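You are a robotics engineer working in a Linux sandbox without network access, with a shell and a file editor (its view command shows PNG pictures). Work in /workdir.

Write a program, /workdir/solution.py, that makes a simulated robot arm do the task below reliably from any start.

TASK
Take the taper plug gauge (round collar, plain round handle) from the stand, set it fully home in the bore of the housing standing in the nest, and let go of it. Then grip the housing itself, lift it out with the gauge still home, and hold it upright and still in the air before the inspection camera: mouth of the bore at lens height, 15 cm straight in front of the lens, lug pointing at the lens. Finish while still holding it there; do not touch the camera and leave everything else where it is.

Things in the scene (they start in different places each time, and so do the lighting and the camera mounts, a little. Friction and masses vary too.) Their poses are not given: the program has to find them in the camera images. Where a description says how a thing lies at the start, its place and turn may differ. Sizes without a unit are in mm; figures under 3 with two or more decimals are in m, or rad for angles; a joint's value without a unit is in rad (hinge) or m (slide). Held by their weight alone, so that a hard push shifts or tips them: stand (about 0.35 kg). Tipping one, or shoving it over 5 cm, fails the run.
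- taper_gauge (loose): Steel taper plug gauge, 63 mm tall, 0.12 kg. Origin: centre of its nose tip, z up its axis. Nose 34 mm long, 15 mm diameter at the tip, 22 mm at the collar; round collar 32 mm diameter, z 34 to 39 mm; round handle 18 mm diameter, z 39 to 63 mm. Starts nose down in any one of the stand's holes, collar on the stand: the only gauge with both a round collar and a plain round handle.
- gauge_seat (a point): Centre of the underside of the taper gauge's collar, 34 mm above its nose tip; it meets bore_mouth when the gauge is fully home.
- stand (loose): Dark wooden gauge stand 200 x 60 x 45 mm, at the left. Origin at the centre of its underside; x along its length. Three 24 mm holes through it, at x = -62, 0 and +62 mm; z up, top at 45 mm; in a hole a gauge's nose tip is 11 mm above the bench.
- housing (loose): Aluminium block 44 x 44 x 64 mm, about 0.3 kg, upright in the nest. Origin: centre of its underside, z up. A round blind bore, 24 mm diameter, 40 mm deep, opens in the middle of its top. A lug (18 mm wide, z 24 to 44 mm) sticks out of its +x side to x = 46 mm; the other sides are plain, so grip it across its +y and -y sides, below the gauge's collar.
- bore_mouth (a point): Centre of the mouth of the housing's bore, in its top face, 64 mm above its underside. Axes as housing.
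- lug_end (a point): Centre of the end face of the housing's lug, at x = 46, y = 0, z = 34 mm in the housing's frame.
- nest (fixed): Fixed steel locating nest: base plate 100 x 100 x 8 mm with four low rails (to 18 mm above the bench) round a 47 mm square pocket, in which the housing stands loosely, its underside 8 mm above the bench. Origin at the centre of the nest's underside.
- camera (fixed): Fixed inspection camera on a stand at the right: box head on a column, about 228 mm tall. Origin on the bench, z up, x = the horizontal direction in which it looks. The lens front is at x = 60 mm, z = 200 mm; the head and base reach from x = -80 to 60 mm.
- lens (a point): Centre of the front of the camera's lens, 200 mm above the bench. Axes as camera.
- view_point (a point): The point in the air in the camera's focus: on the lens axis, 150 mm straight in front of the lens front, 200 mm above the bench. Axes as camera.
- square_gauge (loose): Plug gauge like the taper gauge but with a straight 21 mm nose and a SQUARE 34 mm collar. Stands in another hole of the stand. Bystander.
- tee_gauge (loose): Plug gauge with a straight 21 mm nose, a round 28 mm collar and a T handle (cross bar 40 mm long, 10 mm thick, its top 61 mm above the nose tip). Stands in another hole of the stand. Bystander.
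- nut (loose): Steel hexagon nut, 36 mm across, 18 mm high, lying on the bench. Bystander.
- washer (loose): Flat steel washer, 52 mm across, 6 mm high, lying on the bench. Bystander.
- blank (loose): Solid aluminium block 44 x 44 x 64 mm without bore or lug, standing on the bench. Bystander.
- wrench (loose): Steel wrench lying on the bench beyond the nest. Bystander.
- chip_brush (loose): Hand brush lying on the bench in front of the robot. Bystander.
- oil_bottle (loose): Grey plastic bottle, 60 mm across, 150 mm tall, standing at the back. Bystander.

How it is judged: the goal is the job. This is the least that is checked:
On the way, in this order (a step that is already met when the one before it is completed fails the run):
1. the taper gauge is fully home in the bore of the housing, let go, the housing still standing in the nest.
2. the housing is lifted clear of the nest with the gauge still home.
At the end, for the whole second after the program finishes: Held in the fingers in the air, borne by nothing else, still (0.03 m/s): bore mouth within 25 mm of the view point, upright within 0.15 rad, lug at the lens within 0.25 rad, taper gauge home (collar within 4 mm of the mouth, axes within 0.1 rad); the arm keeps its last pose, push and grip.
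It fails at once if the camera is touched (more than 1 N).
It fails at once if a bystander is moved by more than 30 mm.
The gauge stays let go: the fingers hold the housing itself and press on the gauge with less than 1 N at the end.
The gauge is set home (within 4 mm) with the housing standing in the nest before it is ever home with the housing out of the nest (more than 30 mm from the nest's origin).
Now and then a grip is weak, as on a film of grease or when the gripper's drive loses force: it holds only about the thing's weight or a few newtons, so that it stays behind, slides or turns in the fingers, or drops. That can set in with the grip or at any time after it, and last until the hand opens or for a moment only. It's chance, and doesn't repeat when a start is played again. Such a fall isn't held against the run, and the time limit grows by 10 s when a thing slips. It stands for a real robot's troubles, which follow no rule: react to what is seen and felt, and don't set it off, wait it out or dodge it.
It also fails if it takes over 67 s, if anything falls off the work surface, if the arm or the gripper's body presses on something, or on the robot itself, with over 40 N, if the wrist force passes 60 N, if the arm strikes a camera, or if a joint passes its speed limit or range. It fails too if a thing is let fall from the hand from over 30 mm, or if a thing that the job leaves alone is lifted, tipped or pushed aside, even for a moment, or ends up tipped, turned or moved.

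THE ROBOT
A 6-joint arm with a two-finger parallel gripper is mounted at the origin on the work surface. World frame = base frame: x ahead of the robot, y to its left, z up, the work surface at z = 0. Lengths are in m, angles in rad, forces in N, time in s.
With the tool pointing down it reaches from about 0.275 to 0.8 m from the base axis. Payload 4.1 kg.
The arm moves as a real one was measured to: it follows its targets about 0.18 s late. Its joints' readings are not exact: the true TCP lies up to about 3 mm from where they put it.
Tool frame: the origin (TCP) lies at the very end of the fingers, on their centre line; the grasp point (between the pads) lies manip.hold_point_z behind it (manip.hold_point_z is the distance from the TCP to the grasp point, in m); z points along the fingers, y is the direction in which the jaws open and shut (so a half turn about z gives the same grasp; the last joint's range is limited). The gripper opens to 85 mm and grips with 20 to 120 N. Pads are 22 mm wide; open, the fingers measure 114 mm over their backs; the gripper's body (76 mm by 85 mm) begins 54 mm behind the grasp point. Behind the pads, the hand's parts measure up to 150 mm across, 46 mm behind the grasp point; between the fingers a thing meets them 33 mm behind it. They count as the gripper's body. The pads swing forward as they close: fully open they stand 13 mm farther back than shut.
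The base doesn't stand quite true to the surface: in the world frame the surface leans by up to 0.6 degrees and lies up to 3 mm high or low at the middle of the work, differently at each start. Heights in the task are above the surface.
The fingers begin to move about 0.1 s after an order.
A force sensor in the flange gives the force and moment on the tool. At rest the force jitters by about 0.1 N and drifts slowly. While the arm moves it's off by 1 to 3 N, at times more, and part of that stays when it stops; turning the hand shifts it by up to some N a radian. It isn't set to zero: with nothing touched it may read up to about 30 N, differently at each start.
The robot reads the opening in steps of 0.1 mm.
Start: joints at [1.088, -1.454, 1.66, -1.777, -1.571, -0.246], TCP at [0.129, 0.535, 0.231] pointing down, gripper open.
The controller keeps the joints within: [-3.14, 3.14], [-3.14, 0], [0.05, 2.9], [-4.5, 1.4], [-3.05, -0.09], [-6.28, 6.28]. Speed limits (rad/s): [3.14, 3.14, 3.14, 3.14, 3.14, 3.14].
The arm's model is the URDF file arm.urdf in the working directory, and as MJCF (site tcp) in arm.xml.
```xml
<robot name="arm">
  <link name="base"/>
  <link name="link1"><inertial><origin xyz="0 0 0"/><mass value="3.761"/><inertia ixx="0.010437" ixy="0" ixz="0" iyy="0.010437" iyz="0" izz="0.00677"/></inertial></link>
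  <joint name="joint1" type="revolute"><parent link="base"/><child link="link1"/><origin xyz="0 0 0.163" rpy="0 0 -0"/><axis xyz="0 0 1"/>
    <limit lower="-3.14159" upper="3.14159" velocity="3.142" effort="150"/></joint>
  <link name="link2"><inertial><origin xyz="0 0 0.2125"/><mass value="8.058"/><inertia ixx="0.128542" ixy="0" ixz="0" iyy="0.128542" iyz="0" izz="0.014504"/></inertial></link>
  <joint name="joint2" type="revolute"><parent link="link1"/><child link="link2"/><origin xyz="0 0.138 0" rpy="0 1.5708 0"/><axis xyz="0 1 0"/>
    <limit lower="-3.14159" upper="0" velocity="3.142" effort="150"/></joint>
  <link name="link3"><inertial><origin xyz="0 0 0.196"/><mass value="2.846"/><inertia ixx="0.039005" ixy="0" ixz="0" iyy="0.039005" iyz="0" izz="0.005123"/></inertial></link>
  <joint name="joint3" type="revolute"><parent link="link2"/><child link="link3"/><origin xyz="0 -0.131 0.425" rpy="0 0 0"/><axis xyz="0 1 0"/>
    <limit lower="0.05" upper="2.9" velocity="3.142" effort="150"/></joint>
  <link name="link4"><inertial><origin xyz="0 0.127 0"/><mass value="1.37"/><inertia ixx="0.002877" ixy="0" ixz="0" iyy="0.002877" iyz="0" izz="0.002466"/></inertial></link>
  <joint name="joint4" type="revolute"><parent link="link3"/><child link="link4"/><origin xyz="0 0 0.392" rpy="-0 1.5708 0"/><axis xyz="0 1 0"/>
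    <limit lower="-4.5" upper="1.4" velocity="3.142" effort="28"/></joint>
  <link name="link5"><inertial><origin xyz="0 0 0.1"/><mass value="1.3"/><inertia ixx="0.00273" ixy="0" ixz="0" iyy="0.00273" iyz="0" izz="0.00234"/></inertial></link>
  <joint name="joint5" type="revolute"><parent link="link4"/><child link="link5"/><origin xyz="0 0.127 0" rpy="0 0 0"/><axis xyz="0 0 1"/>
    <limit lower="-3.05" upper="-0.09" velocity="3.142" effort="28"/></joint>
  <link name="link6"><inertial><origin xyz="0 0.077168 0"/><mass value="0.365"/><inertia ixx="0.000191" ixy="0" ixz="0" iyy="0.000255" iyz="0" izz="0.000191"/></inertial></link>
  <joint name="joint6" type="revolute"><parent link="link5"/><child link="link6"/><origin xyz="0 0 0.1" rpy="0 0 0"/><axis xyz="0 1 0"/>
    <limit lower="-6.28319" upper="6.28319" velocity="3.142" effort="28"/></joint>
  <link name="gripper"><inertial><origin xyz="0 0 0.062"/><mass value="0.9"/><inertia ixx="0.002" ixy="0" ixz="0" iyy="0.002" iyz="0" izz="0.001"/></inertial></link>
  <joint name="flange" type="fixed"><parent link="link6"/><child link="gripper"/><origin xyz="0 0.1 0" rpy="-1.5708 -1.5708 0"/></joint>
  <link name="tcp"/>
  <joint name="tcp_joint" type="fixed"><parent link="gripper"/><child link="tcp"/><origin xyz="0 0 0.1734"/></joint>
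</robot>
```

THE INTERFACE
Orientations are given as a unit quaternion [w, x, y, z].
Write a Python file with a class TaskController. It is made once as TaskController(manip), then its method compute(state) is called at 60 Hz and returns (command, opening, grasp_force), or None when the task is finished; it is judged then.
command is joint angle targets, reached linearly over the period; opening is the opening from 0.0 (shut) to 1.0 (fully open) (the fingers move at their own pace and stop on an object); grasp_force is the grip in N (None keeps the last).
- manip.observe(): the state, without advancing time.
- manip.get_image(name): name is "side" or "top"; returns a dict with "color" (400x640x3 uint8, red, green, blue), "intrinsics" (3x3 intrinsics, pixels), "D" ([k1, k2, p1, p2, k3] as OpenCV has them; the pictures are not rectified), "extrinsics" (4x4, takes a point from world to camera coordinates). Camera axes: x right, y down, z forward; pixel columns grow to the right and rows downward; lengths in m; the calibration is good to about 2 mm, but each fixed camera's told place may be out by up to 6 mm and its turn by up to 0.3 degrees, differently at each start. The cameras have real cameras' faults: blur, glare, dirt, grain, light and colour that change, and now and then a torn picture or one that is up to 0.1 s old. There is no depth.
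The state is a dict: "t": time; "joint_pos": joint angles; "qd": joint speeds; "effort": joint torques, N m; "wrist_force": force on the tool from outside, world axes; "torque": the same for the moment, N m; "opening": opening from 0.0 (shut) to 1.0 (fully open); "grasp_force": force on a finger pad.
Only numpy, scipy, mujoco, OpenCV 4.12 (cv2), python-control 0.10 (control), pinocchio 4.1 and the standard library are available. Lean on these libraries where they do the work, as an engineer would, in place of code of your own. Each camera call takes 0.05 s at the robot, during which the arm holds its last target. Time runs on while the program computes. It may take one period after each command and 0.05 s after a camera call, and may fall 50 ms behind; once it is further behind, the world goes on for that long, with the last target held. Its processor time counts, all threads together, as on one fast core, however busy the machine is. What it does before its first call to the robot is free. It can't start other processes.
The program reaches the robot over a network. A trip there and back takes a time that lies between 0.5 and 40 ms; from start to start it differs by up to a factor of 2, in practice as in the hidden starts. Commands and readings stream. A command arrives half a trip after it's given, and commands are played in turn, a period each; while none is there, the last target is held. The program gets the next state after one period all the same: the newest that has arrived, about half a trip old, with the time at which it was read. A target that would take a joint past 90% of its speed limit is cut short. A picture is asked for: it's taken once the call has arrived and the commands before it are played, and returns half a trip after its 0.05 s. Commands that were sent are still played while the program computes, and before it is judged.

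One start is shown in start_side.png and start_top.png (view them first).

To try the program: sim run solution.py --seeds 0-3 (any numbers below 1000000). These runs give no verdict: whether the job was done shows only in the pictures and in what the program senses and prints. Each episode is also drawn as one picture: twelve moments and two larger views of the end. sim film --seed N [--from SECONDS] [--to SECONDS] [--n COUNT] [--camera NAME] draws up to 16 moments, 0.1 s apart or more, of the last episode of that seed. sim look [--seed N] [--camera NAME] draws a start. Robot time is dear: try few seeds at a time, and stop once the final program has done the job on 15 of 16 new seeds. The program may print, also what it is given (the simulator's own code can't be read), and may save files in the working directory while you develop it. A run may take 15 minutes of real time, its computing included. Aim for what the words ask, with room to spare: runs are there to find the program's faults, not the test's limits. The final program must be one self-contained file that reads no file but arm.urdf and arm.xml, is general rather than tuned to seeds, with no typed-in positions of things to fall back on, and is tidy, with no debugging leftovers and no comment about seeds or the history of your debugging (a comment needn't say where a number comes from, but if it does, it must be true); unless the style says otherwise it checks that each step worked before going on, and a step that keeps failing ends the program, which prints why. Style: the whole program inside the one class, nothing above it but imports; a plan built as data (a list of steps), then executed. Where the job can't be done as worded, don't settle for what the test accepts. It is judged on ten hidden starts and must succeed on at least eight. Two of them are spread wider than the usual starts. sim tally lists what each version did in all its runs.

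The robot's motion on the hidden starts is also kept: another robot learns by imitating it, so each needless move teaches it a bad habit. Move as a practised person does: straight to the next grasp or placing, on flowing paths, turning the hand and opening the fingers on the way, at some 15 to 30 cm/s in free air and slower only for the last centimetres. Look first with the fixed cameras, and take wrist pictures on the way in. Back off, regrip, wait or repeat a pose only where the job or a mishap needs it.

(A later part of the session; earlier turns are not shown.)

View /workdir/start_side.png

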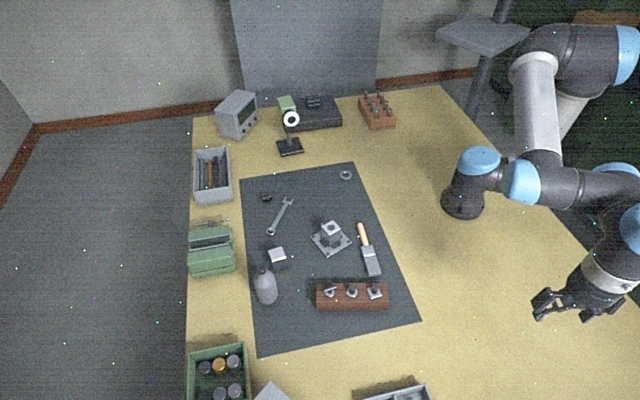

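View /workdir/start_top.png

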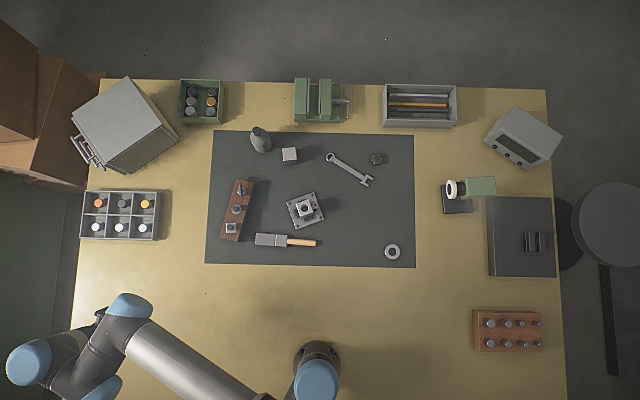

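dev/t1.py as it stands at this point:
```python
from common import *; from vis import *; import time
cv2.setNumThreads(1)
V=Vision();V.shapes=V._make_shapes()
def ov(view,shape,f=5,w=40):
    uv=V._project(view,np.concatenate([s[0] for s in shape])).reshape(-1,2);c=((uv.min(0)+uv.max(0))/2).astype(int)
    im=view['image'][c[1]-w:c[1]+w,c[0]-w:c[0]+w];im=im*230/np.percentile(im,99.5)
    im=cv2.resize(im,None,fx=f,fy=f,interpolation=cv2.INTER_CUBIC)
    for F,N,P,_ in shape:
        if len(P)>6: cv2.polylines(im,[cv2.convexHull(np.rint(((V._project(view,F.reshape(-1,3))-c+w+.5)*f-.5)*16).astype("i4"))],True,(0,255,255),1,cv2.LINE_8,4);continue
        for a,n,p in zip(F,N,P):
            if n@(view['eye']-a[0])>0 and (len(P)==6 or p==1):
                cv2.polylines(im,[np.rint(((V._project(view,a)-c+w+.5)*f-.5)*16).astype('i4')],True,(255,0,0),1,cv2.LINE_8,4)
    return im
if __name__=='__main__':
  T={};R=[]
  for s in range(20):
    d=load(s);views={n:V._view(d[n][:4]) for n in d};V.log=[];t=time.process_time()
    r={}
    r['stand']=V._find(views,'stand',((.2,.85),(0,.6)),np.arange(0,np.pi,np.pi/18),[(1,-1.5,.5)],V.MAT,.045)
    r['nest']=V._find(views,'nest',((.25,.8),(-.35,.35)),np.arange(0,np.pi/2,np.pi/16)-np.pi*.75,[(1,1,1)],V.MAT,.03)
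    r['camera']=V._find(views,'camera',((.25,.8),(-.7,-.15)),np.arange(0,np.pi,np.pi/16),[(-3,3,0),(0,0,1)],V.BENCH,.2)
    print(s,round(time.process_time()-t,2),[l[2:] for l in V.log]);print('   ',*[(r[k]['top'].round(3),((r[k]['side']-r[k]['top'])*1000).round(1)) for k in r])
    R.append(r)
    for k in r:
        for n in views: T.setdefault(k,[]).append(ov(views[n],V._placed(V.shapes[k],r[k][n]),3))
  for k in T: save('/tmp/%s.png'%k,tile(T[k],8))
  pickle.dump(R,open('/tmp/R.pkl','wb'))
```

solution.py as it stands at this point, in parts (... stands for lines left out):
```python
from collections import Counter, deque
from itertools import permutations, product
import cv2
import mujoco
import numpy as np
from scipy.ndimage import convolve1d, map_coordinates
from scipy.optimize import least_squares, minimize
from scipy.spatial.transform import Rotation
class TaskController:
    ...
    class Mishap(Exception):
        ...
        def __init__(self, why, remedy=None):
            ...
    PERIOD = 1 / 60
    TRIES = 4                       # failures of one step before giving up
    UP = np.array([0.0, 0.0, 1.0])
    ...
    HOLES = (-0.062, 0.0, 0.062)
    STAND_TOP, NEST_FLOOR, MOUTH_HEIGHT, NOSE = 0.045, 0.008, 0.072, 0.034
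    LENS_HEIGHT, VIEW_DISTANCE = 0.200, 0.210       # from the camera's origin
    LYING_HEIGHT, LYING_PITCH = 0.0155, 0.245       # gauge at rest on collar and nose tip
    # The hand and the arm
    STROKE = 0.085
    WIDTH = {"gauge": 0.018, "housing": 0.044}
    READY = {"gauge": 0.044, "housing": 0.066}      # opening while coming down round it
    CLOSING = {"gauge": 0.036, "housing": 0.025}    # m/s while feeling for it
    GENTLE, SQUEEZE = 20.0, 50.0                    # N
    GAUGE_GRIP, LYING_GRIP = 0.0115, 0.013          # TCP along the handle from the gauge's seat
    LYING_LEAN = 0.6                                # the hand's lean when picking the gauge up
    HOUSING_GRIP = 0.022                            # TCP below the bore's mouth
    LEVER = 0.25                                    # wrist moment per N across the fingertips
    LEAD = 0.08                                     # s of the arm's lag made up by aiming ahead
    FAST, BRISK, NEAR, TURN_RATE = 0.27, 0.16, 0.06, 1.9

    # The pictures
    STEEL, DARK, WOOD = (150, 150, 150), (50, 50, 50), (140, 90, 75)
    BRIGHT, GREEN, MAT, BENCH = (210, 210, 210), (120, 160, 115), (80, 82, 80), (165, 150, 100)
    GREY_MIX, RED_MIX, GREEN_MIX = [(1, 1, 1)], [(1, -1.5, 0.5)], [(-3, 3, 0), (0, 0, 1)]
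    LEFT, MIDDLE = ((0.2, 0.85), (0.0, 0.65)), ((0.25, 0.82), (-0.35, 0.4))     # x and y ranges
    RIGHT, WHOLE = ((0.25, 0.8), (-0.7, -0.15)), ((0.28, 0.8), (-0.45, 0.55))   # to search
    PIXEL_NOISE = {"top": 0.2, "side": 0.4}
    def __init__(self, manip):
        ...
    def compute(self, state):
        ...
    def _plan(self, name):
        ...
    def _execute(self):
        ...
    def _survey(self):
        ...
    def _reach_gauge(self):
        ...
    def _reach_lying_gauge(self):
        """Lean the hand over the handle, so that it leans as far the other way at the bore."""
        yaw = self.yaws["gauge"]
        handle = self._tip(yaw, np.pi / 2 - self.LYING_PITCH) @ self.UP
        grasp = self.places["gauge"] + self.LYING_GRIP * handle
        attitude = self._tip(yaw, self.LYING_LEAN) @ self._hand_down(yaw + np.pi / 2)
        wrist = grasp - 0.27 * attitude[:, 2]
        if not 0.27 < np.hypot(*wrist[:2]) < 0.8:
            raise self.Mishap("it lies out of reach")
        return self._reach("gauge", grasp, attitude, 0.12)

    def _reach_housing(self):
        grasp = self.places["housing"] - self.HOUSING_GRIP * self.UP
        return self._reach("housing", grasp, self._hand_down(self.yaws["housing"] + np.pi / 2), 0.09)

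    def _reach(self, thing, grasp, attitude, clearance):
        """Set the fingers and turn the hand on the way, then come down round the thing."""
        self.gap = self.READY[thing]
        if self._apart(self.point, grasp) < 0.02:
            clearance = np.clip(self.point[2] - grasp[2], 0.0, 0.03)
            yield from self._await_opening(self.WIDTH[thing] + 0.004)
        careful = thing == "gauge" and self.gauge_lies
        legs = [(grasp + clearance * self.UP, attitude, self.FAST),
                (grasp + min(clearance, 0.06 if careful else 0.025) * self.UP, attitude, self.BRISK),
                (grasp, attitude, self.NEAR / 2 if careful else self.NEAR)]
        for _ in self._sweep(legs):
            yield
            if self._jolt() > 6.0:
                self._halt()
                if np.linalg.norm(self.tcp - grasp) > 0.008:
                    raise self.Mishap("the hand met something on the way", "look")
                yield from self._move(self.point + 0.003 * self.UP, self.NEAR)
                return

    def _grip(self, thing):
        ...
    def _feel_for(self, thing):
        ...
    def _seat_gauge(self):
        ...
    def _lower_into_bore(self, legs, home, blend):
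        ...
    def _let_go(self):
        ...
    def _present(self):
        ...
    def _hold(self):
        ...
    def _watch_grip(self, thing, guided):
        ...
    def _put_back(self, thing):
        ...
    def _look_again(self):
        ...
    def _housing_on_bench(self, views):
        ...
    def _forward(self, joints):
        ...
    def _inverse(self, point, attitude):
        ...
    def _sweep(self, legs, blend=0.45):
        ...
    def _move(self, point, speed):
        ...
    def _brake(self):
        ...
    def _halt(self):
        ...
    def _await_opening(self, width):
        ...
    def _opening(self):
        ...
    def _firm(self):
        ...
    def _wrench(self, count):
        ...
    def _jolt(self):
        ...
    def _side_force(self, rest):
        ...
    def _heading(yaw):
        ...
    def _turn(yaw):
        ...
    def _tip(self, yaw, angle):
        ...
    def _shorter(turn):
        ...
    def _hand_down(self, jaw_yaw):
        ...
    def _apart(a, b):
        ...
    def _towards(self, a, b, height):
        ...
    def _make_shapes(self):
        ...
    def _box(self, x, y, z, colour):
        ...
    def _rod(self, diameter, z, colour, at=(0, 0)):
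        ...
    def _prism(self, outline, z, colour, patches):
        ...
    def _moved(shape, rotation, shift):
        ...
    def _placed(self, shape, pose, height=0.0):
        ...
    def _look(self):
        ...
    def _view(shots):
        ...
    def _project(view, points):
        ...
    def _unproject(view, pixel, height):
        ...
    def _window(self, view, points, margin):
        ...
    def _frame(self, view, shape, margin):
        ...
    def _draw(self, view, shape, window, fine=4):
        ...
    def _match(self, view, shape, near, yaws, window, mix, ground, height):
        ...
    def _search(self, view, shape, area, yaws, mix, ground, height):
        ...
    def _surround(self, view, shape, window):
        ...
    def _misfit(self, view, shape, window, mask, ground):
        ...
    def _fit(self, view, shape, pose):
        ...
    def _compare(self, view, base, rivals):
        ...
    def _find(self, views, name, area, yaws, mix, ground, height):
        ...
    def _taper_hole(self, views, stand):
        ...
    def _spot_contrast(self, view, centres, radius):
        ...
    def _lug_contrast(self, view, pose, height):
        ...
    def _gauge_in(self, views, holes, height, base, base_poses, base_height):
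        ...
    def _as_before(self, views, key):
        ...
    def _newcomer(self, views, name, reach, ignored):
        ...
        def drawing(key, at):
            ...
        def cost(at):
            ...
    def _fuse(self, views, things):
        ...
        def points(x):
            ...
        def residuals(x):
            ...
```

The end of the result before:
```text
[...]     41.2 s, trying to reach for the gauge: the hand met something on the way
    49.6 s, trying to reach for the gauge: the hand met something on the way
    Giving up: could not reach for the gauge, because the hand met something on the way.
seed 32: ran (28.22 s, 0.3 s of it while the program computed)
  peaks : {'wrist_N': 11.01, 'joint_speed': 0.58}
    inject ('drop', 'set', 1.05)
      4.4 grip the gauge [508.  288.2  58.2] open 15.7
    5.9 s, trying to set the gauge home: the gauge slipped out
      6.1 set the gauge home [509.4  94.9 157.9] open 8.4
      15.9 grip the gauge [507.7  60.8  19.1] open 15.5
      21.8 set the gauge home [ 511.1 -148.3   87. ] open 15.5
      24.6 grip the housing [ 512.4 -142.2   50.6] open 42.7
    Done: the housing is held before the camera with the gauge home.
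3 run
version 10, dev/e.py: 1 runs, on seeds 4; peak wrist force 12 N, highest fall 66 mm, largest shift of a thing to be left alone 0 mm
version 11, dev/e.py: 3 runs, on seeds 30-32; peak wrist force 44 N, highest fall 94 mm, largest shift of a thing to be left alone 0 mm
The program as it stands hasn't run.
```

```bash
cd /workdir; python - <<'E'
s=open('solution.py').read()
a=s.index('        attitude = self._tip(yaw, self.LYING_LEAN)');b=s.index('    def _reach_housing')
s=s[:a]+'''        for lean in self.LYING_LEANS:
            attitude = self._tip(yaw, lean) @ self._hand_down(yaw + np.pi / 2)
            palm, wrist = grasp - 0.07 * attitude[:, 2], grasp - 0.27 * attitude[:, 2]
            if self._apart(palm, self.places["housing"]) > 0.07 and 0.27 < np.hypot(*wrist[:2]) < 0.8:
                return self._reach("gauge", grasp, attitude, 0.12)
        raise self.Mishap("it lies out of reach or too close to the housing")

'''+s[b:]
s=s.replace("    LYING_LEAN = 0.6                                # the hand's lean when picking the gauge up","    LYING_LEANS = (0.6, 0.3)                        # of the hand when picking the gauge up, best first")
s=s.replace('''"the hand met something on the way", "look")''','''"the hand met something on the way", None if careful else "look")''')
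s=s.replace("so that it leans as far the other way at the bore","so that it need not lie flat at the bore")
open('solution.py','w').write(s)
E
python -m pyflakes solution.py 2>/dev/null; awk 'length>118{print FILENAME": "FNR": "length}' solution.py; wc -l solution.py; sed -n 10,345p solution.py
```

```bash
cd /workdir; sim run solution.py --seeds 1000-1007 | sed 's/(forces.*limit)//' | grep -v printed
```

```text
800 solution.py


class TaskController:
    """Sets the taper gauge home in the housing and holds the housing before the camera.

    Things are found by fitting drawings of their shapes to the two fixed cameras' pictures;
    the error that remains is taken out by touch as the fingers close. The plan is a list of
    steps. Each step runs as a generator that yields once per control period and raises Mishap
    if it did not work, whereupon a new plan is built from where the job stands.
    """

    class Mishap(Exception):
        """A step did not work. `remedy` names the plan to go on with, if there is one."""

        def __init__(self, why, remedy=None):
            super().__init__(why)
            self.remedy = remedy

    PERIOD = 1 / 60
    TRIES = 4                       # failures of one step before giving up
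    UP = np.array([0.0, 0.0, 1.0])

    # The parts, in m and rad
    HOLES = (-0.062, 0.0, 0.062)
    STAND_TOP, NEST_FLOOR, MOUTH_HEIGHT, NOSE = 0.045, 0.008, 0.072, 0.034
    LENS_HEIGHT, VIEW_DISTANCE = 0.200, 0.210       # from the camera's origin
    LYING_HEIGHT, LYING_PITCH = 0.0155, 0.245       # gauge at rest on collar and nose tip

    # The hand and the arm
    STROKE = 0.085
    WIDTH = {"gauge": 0.018, "housing": 0.044}
    READY = {"gauge": 0.044, "housing": 0.066}      # opening while coming down round it
    CLOSING = {"gauge": 0.036, "housing": 0.025}    # m/s while feeling for it
    GENTLE, SQUEEZE = 20.0, 50.0                    # N
    GAUGE_GRIP, LYING_GRIP = 0.0115, 0.013          # TCP along the handle from the gauge's seat
    LYING_LEANS = (0.6, 0.3)                        # of the hand when picking the gauge up, best first
    HOUSING_GRIP = 0.022                            # TCP below the bore's mouth
    LEVER = 0.25                                    # wrist moment per N across the fingertips
    LEAD = 0.08                                     # s of the arm's lag made up by aiming ahead
    FAST, BRISK, NEAR, TURN_RATE = 0.27, 0.16, 0.06, 1.9

    # The pictures
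    STEEL, DARK, WOOD = (150, 150, 150), (50, 50, 50), (140, 90, 75)
    BRIGHT, GREEN, MAT, BENCH = (210, 210, 210), (120, 160, 115), (80, 82, 80), (165, 150, 100)
    GREY_MIX, RED_MIX, GREEN_MIX = [(1, 1, 1)], [(1, -1.5, 0.5)], [(-3, 3, 0), (0, 0, 1)]
    LEFT, MIDDLE = ((0.2, 0.85), (0.0, 0.65)), ((0.25, 0.82), (-0.35, 0.4))     # x and y ranges
    RIGHT, WHOLE = ((0.25, 0.8), (-0.7, -0.15)), ((0.28, 0.8), (-0.45, 0.55))   # to search
    PIXEL_NOISE = {"top": 0.2, "side": 0.4}

    def __init__(self, manip):
        cv2.setNumThreads(1)
        self.manip = manip
        self.model = mujoco.MjModel.from_xml_path("arm.xml")
        self.data = mujoco.MjData(self.model)
        self.shapes = self._make_shapes()
        self.state = manip.observe()
        self.joints = np.array(self.state["joint_pos"])
        self.point, self.attitude = self._forward(self.joints)      # where the TCP should be
        self.tcp, self.velocity = self.point, np.zeros(3)           # where it is; its planned speed
        self.lookout = (self.point, self.attitude)                  # clear of both cameras' view
        self.gap, self.squeeze = self.STROKE, self.SQUEEZE
        self.wrenches = deque(maxlen=24)
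        self.step = None
        self.first_views, self.seen = {}, {}        # the survey's pictures, and the poses in each
        self.places, self.yaws = {}, {}             # where the hand is to find things
        self.gauge_lies = False
        self.gripped_at = None
        self.job = self._execute()

    def compute(self, state):
        self.state = state
        self.tcp = self._forward(state["joint_pos"])[0]
        self.wrenches.append(np.r_[state["wrist_force"], state["torque"]])
        if next(self.job, "finished") == "finished":
            return None
        self.joints = self._inverse(self.point + self.LEAD * self.velocity, self.attitude)
        return self.joints, self.gap / self.STROKE, self.squeeze

    # ------------------------------------------------------------------ the plan

    def _plan(self, name):
        """The steps that are left, each as (title, action, arguments...)."""
        seat = [("reach for the gauge", self._reach_gauge),
                ("grip the gauge", self._grip, "gauge"),
                ("set the gauge home", self._seat_gauge),
                ("let go of the gauge", self._let_go)]
        show = [("reach for the housing", self._reach_housing),
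                ("grip the housing", self._grip, "housing"),
                ("bring the housing before the camera", self._present),
                ("hold the housing still", self._hold)]
        return {"start": [("survey the bench", self._survey)] + seat + show,
                "gauge": seat + show,
                "housing": show,
                "regrip gauge": [("put the gauge back", self._put_back, "gauge")] + seat + show,
                "regrip housing": [("put the housing back", self._put_back, "housing")] + show,
                "look": [("find the parts again", self._look_again)]}[name]

    def _execute(self):
        """Run the plan. A step may return the name of a plan that replaces the rest."""
        plan, failures = self._plan("start"), Counter()
        while plan:
            self.step, action, *arguments = plan.pop(0)
            try:
                sequel = yield from action(*arguments)
            except self.Mishap as mishap:
                print(f"{self.state['t']:.1f} s, trying to {self.step}: {mishap}")
                yield from self._brake()
                failures[self.step] += 1
                sequel = mishap.remedy
                if sequel is None or failures[self.step] >= self.TRIES:
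                    print(f"Giving up: could not {self.step}, because {mishap}.")
                    return
            if sequel:
                plan = self._plan(sequel)
        print("Done: the housing is held before the camera with the gauge home.")

    # ------------------------------------------------------------------ the steps

    def _survey(self):
        """Find the gauge, the housing and the inspection camera."""
        views = self._look()
        half_turn = np.arange(16) * np.pi / 16
        stand = self._find(views, "stand", self.LEFT, half_turn, self.RED_MIX, self.MAT, self.STAND_TOP)
        nest = self._find(views, "nest", self.MIDDLE, half_turn[:8] - 0.75 * np.pi,
                          self.GREY_MIX, self.MAT, self.MOUTH_HEIGHT / 2)
        camera = self._find(views, "camera", self.RIGHT, half_turn, self.GREEN_MIX, self.BENCH,
                            self.LENS_HEIGHT)
        hole = self._taper_hole(views, stand)
        contrast = self._lug_contrast(views["top"], nest["top"], 0.0)
        if np.diff(np.sort(contrast))[-1] < 0.05:
            raise self.Mishap("the lug cannot be made out", "start")
        lug = (0, 0, contrast.argmax() * np.pi / 2)
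        gauge = {k: pose + hole * self._heading(pose[2]) for k, pose in stand.items()}
        housing = {k: self._fit(views[k], self.shapes["nest"], pose + lug) for k, pose in nest.items()}
        seat, mouth, head = self._fuse(views, [(gauge, self.STAND_TOP), (housing, self.MOUTH_HEIGHT),
                                               (camera, self.LENS_HEIGHT)])
        along, facing, looking = (np.mean([pose[2] for pose in thing.values()])
                                  for thing in (stand, housing, camera))
        self.first_views, self.seen = views, {"stand": stand, "gauge": gauge, "housing": housing}
        self.places = {"gauge": seat, "housing": mouth,
                       "view": head + self.VIEW_DISTANCE * self._heading(looking),
                       "top view's origin": mouth - (*housing["top"][:2], self.MOUTH_HEIGHT)}
        self.yaws = {"gauge": along, "housing": facing, "view": looking + np.pi}
        yield

    def _reach_gauge(self):
        """Jaws across the stand, turned as far towards the housing's grip as there is room for.

        The hand then carries the gauge without turning, so that what the cameras get wrong
        about both stand and nest cancels out.
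        """
        if self.gauge_lies:
            return self._reach_lying_gauge()
        at_back = self.seen["gauge"]["top"][0] > self.seen["stand"]["top"][0] + 0.02
        room = 0.2 if at_back else 0.75     # the tall bottle stands at the back
        swing = np.clip(self._shorter(self.yaws["housing"] - self.yaws["gauge"]), -room, room)
        return self._reach("gauge", self.places["gauge"] + self.GAUGE_GRIP * self.UP,
                           self._hand_down(self.yaws["gauge"] + np.pi / 2 + swing), 0.06)

    def _reach_lying_gauge(self):
        """Lean the hand over the handle, so that it need not lie flat at the bore."""
        yaw = self.yaws["gauge"]
        handle = self._tip(yaw, np.pi / 2 - self.LYING_PITCH) @ self.UP
        grasp = self.places["gauge"] + self.LYING_GRIP * handle
        for lean in self.LYING_LEANS:
            attitude = self._tip(yaw, lean) @ self._hand_down(yaw + np.pi / 2)
            palm, wrist = grasp - 0.07 * attitude[:, 2], grasp - 0.27 * attitude[:, 2]
            if self._apart(palm, self.places["housing"]) > 0.07 and 0.27 < np.hypot(*wrist[:2]) < 0.8:
                return self._reach("gauge", grasp, attitude, 0.12)
        raise self.Mishap("it lies out of reach or too close to the housing")

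    def _reach_housing(self):
        grasp = self.places["housing"] - self.HOUSING_GRIP * self.UP
        return self._reach("housing", grasp, self._hand_down(self.yaws["housing"] + np.pi / 2), 0.09)

    def _reach(self, thing, grasp, attitude, clearance):
        """Set the fingers and turn the hand on the way, then come down round the thing."""
        self.gap = self.READY[thing]
        if self._apart(self.point, grasp) < 0.02:
            clearance = np.clip(self.point[2] - grasp[2], 0.0, 0.03)
            yield from self._await_opening(self.WIDTH[thing] + 0.004)
        careful = thing == "gauge" and self.gauge_lies
        legs = [(grasp + clearance * self.UP, attitude, self.FAST),
                (grasp + min(clearance, 0.06 if careful else 0.025) * self.UP, attitude, self.BRISK),
                (grasp, attitude, self.NEAR / 2 if careful else self.NEAR)]
        for _ in self._sweep(legs):
            yield
            if self._jolt() > 6.0:
                self._halt()
                if np.linalg.norm(self.tcp - grasp) > 0.008:
                    raise self.Mishap("the hand met something on the way", None if careful else "look")
                yield from self._move(self.point + 0.003 * self.UP, self.NEAR)
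                return

    def _grip(self, thing):
        """Close gently, centre the hand on the thing from the first touch, then squeeze."""
        width, jaw = self.WIDTH[thing], self.attitude[:, 1]
        offset = yield from self._feel_for(thing)
        if abs(offset) > 0.014:
            raise self.Mishap("the fingers met something too wide", "look")
        if abs(offset) > 0.0006:
            gap = self.gap
            for done in self._sweep([(self.point + offset * jaw, self.attitude, 0.04)], 0.1):
                self.gap = gap + (width - gap) * done ** 2
                yield
            for name in ["gauge"] if thing == "gauge" and self.gauge_lies else self.places:
                self.places[name] = self.places[name] + offset * jaw
        self.gap, self.squeeze, self.gripped_at, firm = 0.0, self.SQUEEZE, self.point, 0
        for _ in range(40):
            yield
            firm = firm + 1 if self._firm() else 0
            if firm == 5:
                break
        if abs(self._opening() - width) > 0.005:
            raise self.Mishap(f"the fingers closed to {1000 * self._opening():.0f} mm", "look")
        if not self._firm():
            raise self.Mishap("the grip is weak", thing)

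    def _feel_for(self, thing):
        """Close until one finger touches; returns how far off centre along the jaws it stands."""
        width, rest, touched = self.WIDTH[thing], self._wrench(4), None
        self.squeeze = self.GENTLE
        for _ in range(90):
            self.gap = max(self.gap - self.CLOSING[thing] * self.PERIOD, width)
            yield
            push = self._side_force(rest) @ self.attitude[:, 1]
            if self.state["grasp_force"] > 0.03 or abs(push) > 0.5:
                touched = touched or self._opening()
                if abs(push) > 0.25:
                    return np.sign(push) * max(touched - width, 0.0) / 2
            else:
                rest += 0.1 * (self._wrench(1) - rest)
            if self._opening() < width + 0.001:
                break
        return 0.0

    def _seat_gauge(self):
        """Lift the gauge, carry it over and lower it into the bore until the collar bears."""
        start, turn, pace = self.point, np.eye(3), 0.03
        if self.gauge_lies:         # stand it up, leaving the hand leaning away from the camera
            turn = (self._turn(-np.pi / 2 - self.yaws["gauge"])
                    @ self._tip(self.yaws["gauge"], self.LYING_PITCH - np.pi / 2))
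            pace = 0.018
        attitude = turn @ self.attitude
        home = self.places["housing"] + turn @ (start - self.places["gauge"])
        entry = home + self.NOSE * self.UP
        over = entry[2] + 0.04
        legs = [(start + 0.055 * self.UP, self.attitude, 0.13),
                (self._towards(start, home, over), self.attitude, 0.22),
                (self._towards(home, start, over), attitude, self.FAST),
                (entry + 0.022 * self.UP, attitude, self.BRISK),
                (entry + 0.007 * self.UP, attitude, self.NEAR)]
        around = [radius * self._heading((k + turned) * np.pi / 3)
                  for radius, turned in ((0.0055, 0.5), (0.01, 0.0)) for k in (1, 4, 0, 3, 2, 5)]
        for shift in [np.zeros(3)] + around:
            aim = home + shift
            if shift.any():         # the nose met the rim: try beside that place
                clear = self.point[2] + 0.003
                legs = [(np.append(p[:2], clear), attitude, 0.04) for p in (self.point, aim)]
            legs += [(aim + 0.005 * self.UP, attitude, pace), (aim - 0.016 * self.UP, attitude, 0.012)]
            yield from self._lower_into_bore(legs, aim, 0.2 if shift.any() else 0.45)
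            if self.tcp[2] < home[2] + 0.02:
                self.gauge_lies = False
                return
        raise self.Mishap("the nose keeps meeting the rim")

    def _lower_into_bore(self, legs, home, blend):
        """Follow the legs until the gauge bears on something, giving way to the taper."""
        rest = None
        for tick, _ in enumerate(self._sweep(legs, blend)):
            yield
            self._watch_grip("gauge", 0.045)
            if self._apart(self.point, home) > 0.008 or self.velocity[2] >= 0:
                if tick > self.wrenches.maxlen and self._jolt() > 10.0:
                    self._halt()
                    raise self.Mishap("the gauge struck something on the way")
                continue
            if rest is None or self.tcp[2] > home[2] + self.NOSE:
                rest = self._wrench(4)
            push = self._side_force(rest) * (1, 1, 0)
            size = np.linalg.norm(push)
            if size > 0.3:
                self.point = self.point + push / size * min(0.004 * (size - 0.3), 0.006) * self.PERIOD
            if self._wrench(2)[2] - rest[2] > 5.0 or self._jolt() > 5.0:
                self._halt()
                return
        raise self.Mishap("the collar never came to bear")

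    def _let_go(self):
        self.gap = self.READY["housing"]
        yield from self._await_opening(self.WIDTH["gauge"] + 0.006)

    def _present(self):
        """Lift the housing out and carry it to the view point, turning the lug to the lens."""
        start, turn = self.point, self._turn(self.yaws["view"] - self.yaws["housing"])
        goal = self.places["view"] + turn @ (start - self.places["housing"])
        legs = [(start + 0.04 * self.UP, self.attitude, 0.11),
                (self._towards(start, goal, start[2] + 0.09), self.attitude, 0.2),
                (goal, turn @ self.attitude, 0.22)]
        for _ in self._sweep(legs):
            yield
            self._watch_grip("housing", 0.032)
            if self._jolt() < -25.0:
                self._halt()
                raise self.Mishap("the housing is caught", "regrip housing")

    def _hold(self):
        """Finish once the arm is at rest and the housing is not sliding out of the fingers."""
        pressure = deque(maxlen=30)
        for _ in range(180):
            yield
            self._watch_grip("housing", 0.0)
            pressure.append(self.state["grasp_force"])
            steady = len(pressure) == pressure.maxlen and np.ptp(pressure) < 0.05 * pressure[-1]
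            arrived = np.linalg.norm(self.tcp - self.point) < 0.002 and np.abs(self.state["qd"]).max() < 0.02
            if arrived and (self._firm() or steady):
                return
        raise self.Mishap("the hold does not steady")

    # ------------------------------------------------------------------ recovering

    def _watch_grip(self, thing, guided):
        """Notice a lost or weak grip. Up to a lift of `guided` the thing drops back in place."""
        lying = thing == "gauge" and self.gauge_lies
        in_place = (self._apart(self.point, self.gripped_at) < 0.003 and not lying
                    and self.tcp[2] - self.gripped_at[2] < guided)
        if self._opening() < self.WIDTH[thing] - 0.006:
            self.gap = self.READY[thing]
            raise self.Mishap(f"the {thing} slipped out", thing if in_place else "look")
        if in_place and not self._firm():
            raise self.Mishap("the grip went weak", f"regrip {thing}")

    def _put_back(self, thing):
        """Lower the thing to where it was gripped, if it is still in the fingers."""
        for _ in self._sweep([(self.gripped_at, self.attitude, 0.04)], 0.2):
            if self._opening() < self.WIDTH[thing] - 0.004 or self._jolt() > 8.0:
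```

```text
seed 1000: ran (14.99 s, 0.22 s of it while the program computed)
  peaks : {'wrist_N': 9.87, 'joint_speed': 0.54}
    Done: the housing is held before the camera with the gauge home.
seed 1001: ran (15.11 s, 0.2 s of it while the program computed)
  peaks : {'wrist_N': 10.83, 'joint_speed': 0.57}
    Done: the housing is held before the camera with the gauge home.
seed 1002: ran (14.23 s, 0.16 s of it while the program computed)
  peaks : {'wrist_N': 13.42, 'joint_speed': 0.54}
    Done: the housing is held before the camera with the gauge home.
seed 1003: ran (14.28 s, 0.17 s of it while the program computed)
  peaks : {'wrist_N': 13.87, 'joint_speed': 0.34}
    Done: the housing is held before the camera with the gauge home.
seed 1004: ran (14.32 s, 0.2 s of it while the program computed)
  peaks : {'wrist_N': 9.58, 'joint_speed': 0.37}
    Done: the housing is held before the camera with the gauge home.
seed 1005: ran (15.02 s, 0.17 s of it while the program computed)
  peaks : {'wrist_N': 9.9, 'joint_speed': 0.59}
    Done: the housing is held before the camera with the gauge home.
seed 1006: ran (14.39 s, 0.18 s of it while the program computed)
  peaks : {'wrist_N': 11.57, 'joint_speed': 0.34}
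    Done: the housing is held before the camera with the gauge home.
seed 1007: ran (14.52 s, 0.24 s of it while the program computed)
  peaks : {'wrist_N': 11.56, 'joint_speed': 0.36}
    Done: the housing is held before the camera with the gauge home.
seed 1000 drawn, picture: /workdir/pics/film_69_1000.png
seed 1001 drawn, picture: /workdir/pics/film_69_1001.png
seed 1002 drawn, picture: /workdir/pics/film_69_1002.png
seed 1003 drawn, picture: /workdir/pics/film_69_1003.png
seed 1004 drawn, picture: /workdir/pics/film_69_1004.png
seed 1005 drawn, picture: /workdir/pics/film_69_1005.png
seed 1006 drawn, picture: /workdir/pics/film_69_1006.png
seed 1007 drawn, picture: /workdir/pics/film_69_1007.png
8 run
```

```bash
cd /workdir; sim run solution.py --seeds 1008-1015 | sed 's/(forces.*limit)//' | grep -v -e printed -e drawn; sim tally | tail -3; python - <<'E'
import cv2,glob,numpy as np
T=[];U=[]
for s in range(1000,1016):
    im=cv2.imread(sorted(glob.glob('pics/film_*_%d.png'%s))[-1])
    a=cv2.resize(im[775:900,820:965],None,fx=3.3,fy=3.3,interpolation=cv2.INTER_CUBIC);cv2.putText(a,str(s),(5,25),0,.9,(0,255,255),2);T.append(a)
    a=cv2.resize(im[790:1000,140:520],None,fx=1.3,fy=1.3,interpolation=cv2.INTER_CUBIC);cv2.putText(a,str(s),(5,25),0,.9,(0,255,255),2);U.append(a)
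for f,L in(('a',T),('b',U)): cv2.imwrite('/tmp/%s.png'%f,np.vstack([np.hstack(L[i:i+4]) for i in range(0,16,4)]))
E
```

View /tmp/a.png

View /tmp/b.png

```text
seed 1008: ran (14.76 s, 0.22 s of it while the program computed)
  peaks : {'wrist_N': 11.46, 'joint_speed': 0.46}
    Done: the housing is held before the camera with the gauge home.
seed 1009: ran (14.77 s, 0.23 s of it while the program computed)
  peaks : {'wrist_N': 12.91, 'joint_speed': 0.29}
    Done: the housing is held before the camera with the gauge home.
seed 1010: ran (16.97 s, 0.23 s of it while the program computed)
  peaks : {'wrist_N': 13.37, 'joint_speed': 0.43}
    4.6 s, trying to set the gauge home: the grip went weak
    Done: the housing is held before the camera with the gauge home.
seed 1011: ran (14.77 s, 0.19 s of it while the program computed)
  peaks : {'wrist_N': 11.3, 'joint_speed': 0.39}
    Done: the housing is held before the camera with the gauge home.
seed 1012: ran (15.13 s, 0.23 s of it while the program computed)
  peaks : {'wrist_N': 13.24, 'joint_speed': 0.59}
    Done: the housing is held before the camera with the gauge home.
seed 1013: ran (14.88 s, 0.19 s of it while the program computed)
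  peaks : {'wrist_N': 6.77, 'joint_speed': 0.59}
    Done: the housing is held before the camera with the gauge home.
seed 1014: ran (14.28 s, 0.17 s of it while the program computed)
  peaks : {'wrist_N': 11.79, 'joint_speed': 0.45}
    Done: the housing is held before the camera with the gauge home.
seed 1015: ran (13.96 s, 0.2 s of it while the program computed)
  peaks : {'wrist_N': 11.72, 'joint_speed': 0.37}
    Done: the housing is held before the camera with the gauge home.
8 run
version 10, dev/e.py: 1 runs, on seeds 4; peak wrist force 12 N, highest fall 66 mm, largest shift of a thing to be left alone 0 mm
version 11, dev/e.py: 3 runs, on seeds 30-32; peak wrist force 44 N, highest fall 94 mm, largest shift of a thing to be left alone 0 mm
version 12, solution.py as it stands: 16 runs, on seeds 1000-1015; peak wrist force 14 N, highest fall 0 mm, largest shift of a thing to be left alone 1 mm
```

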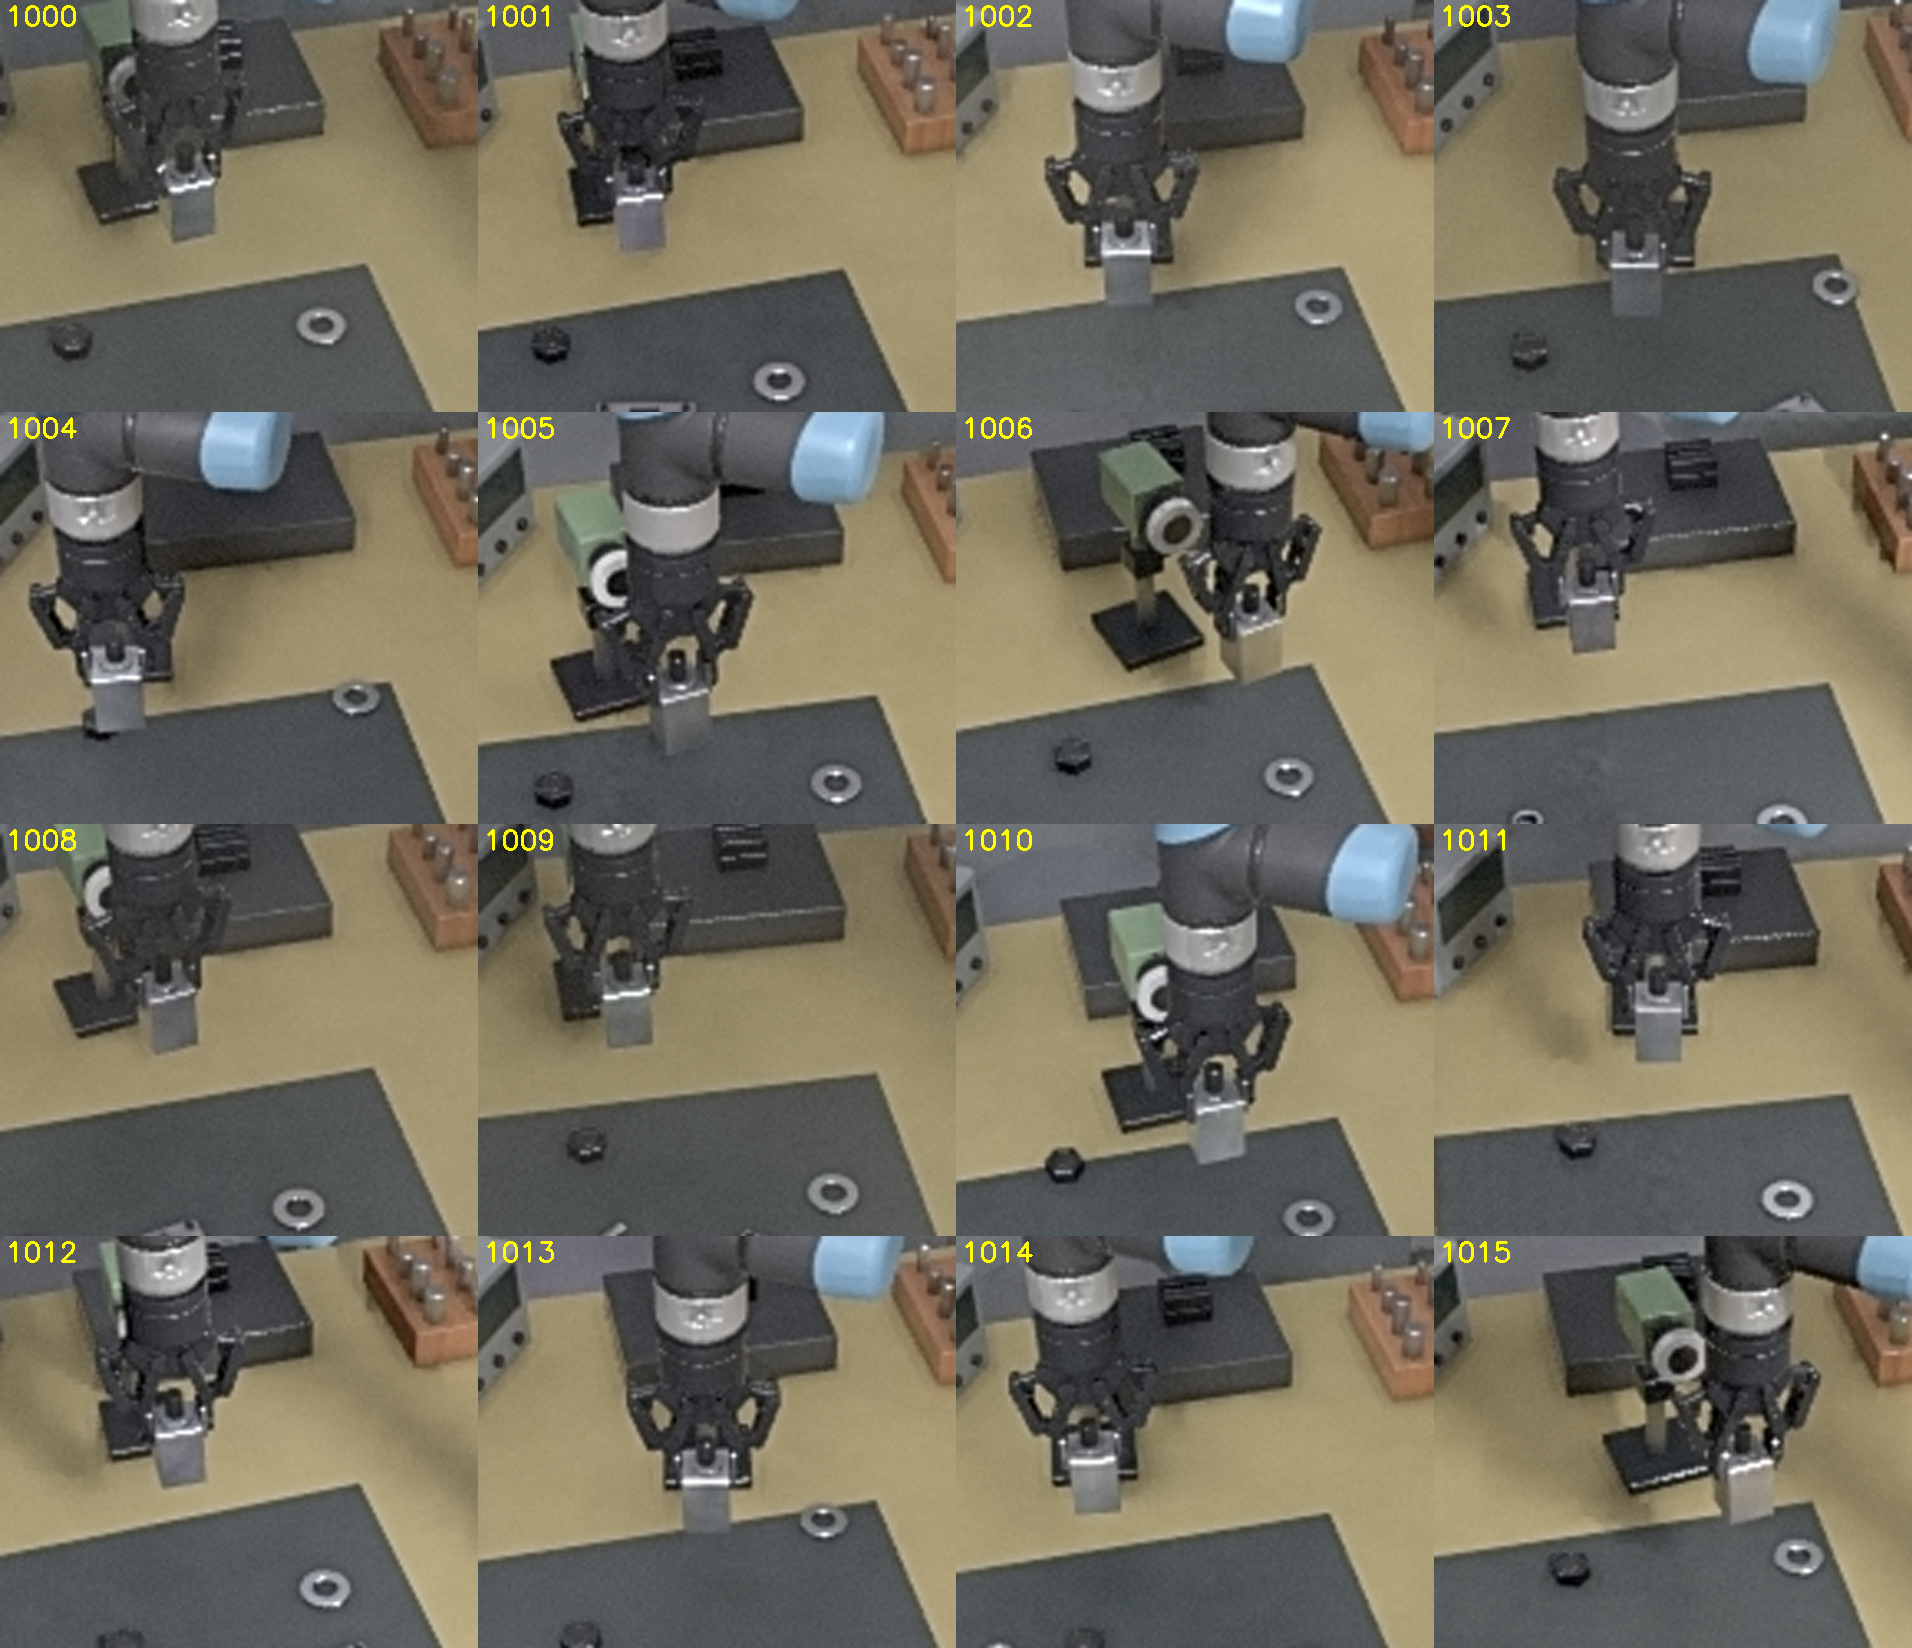

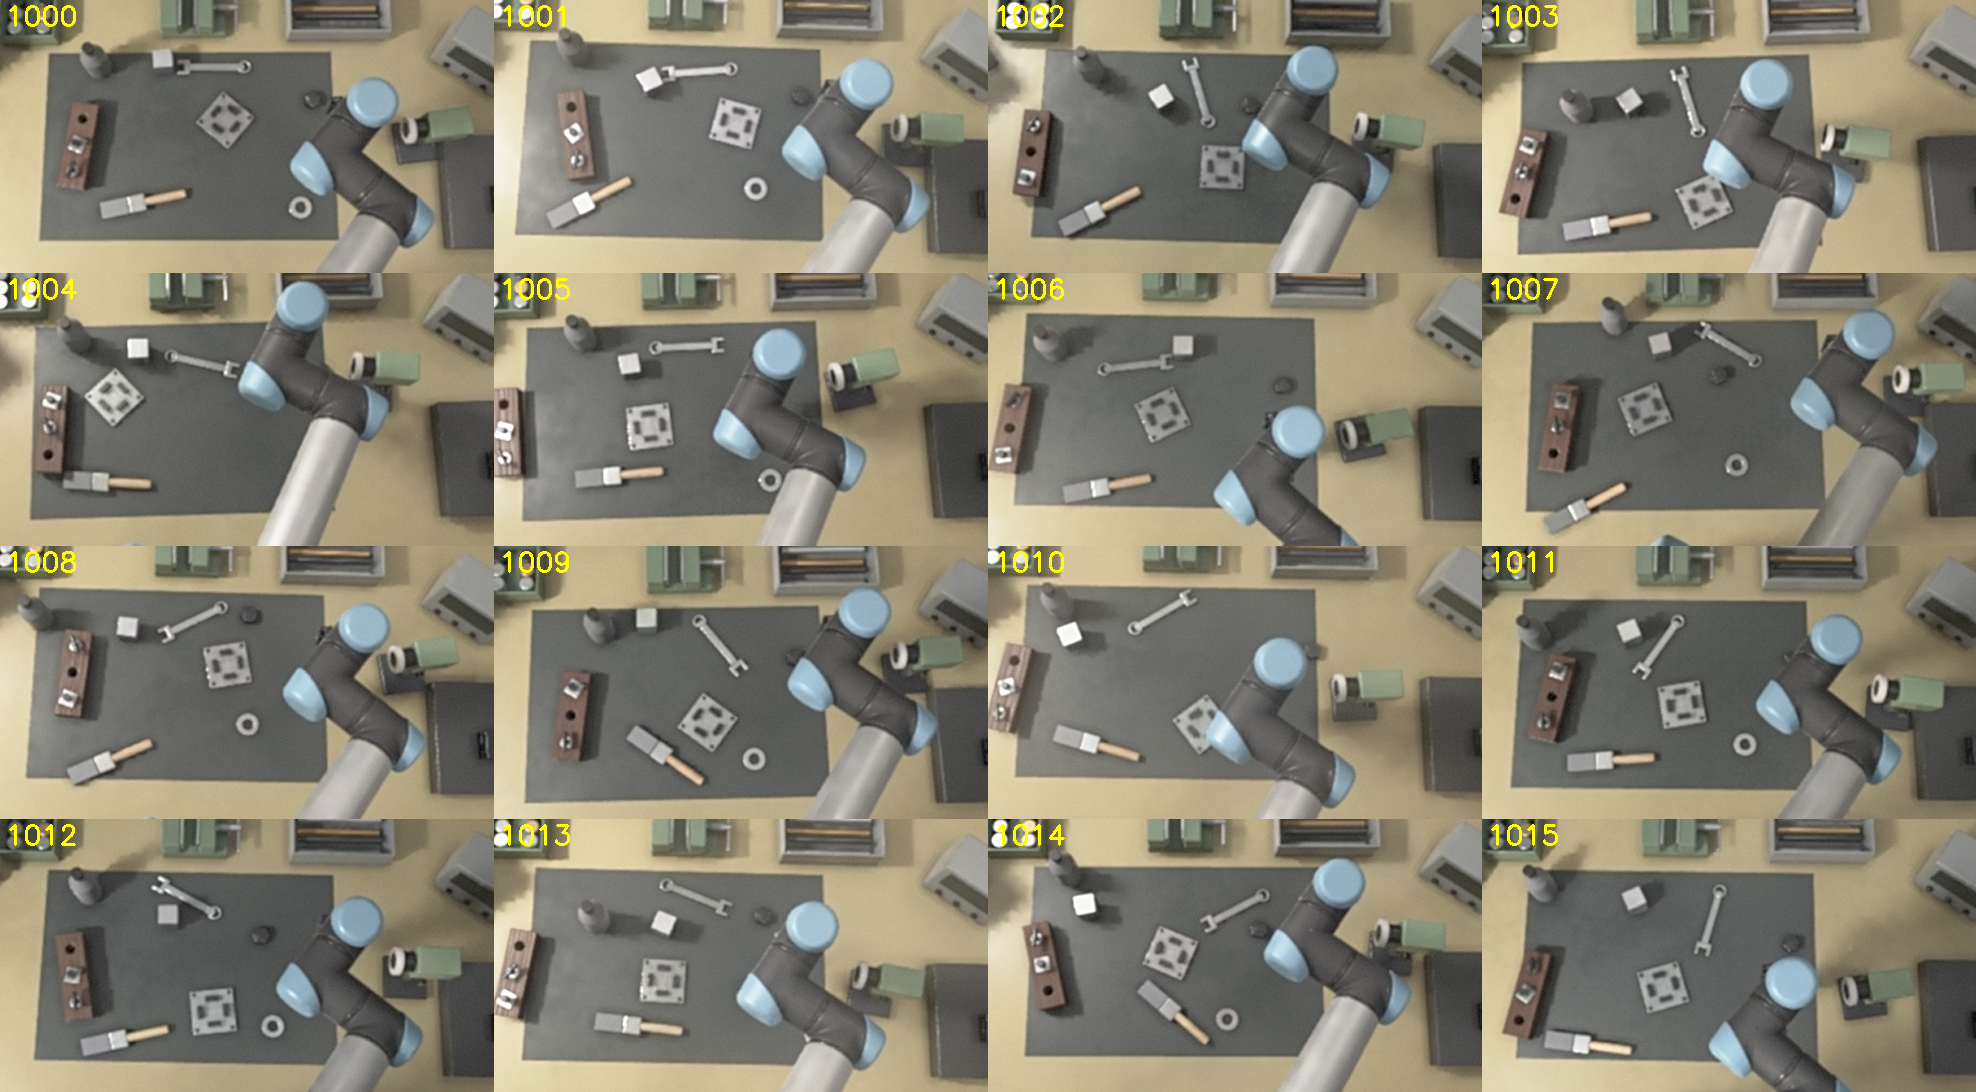

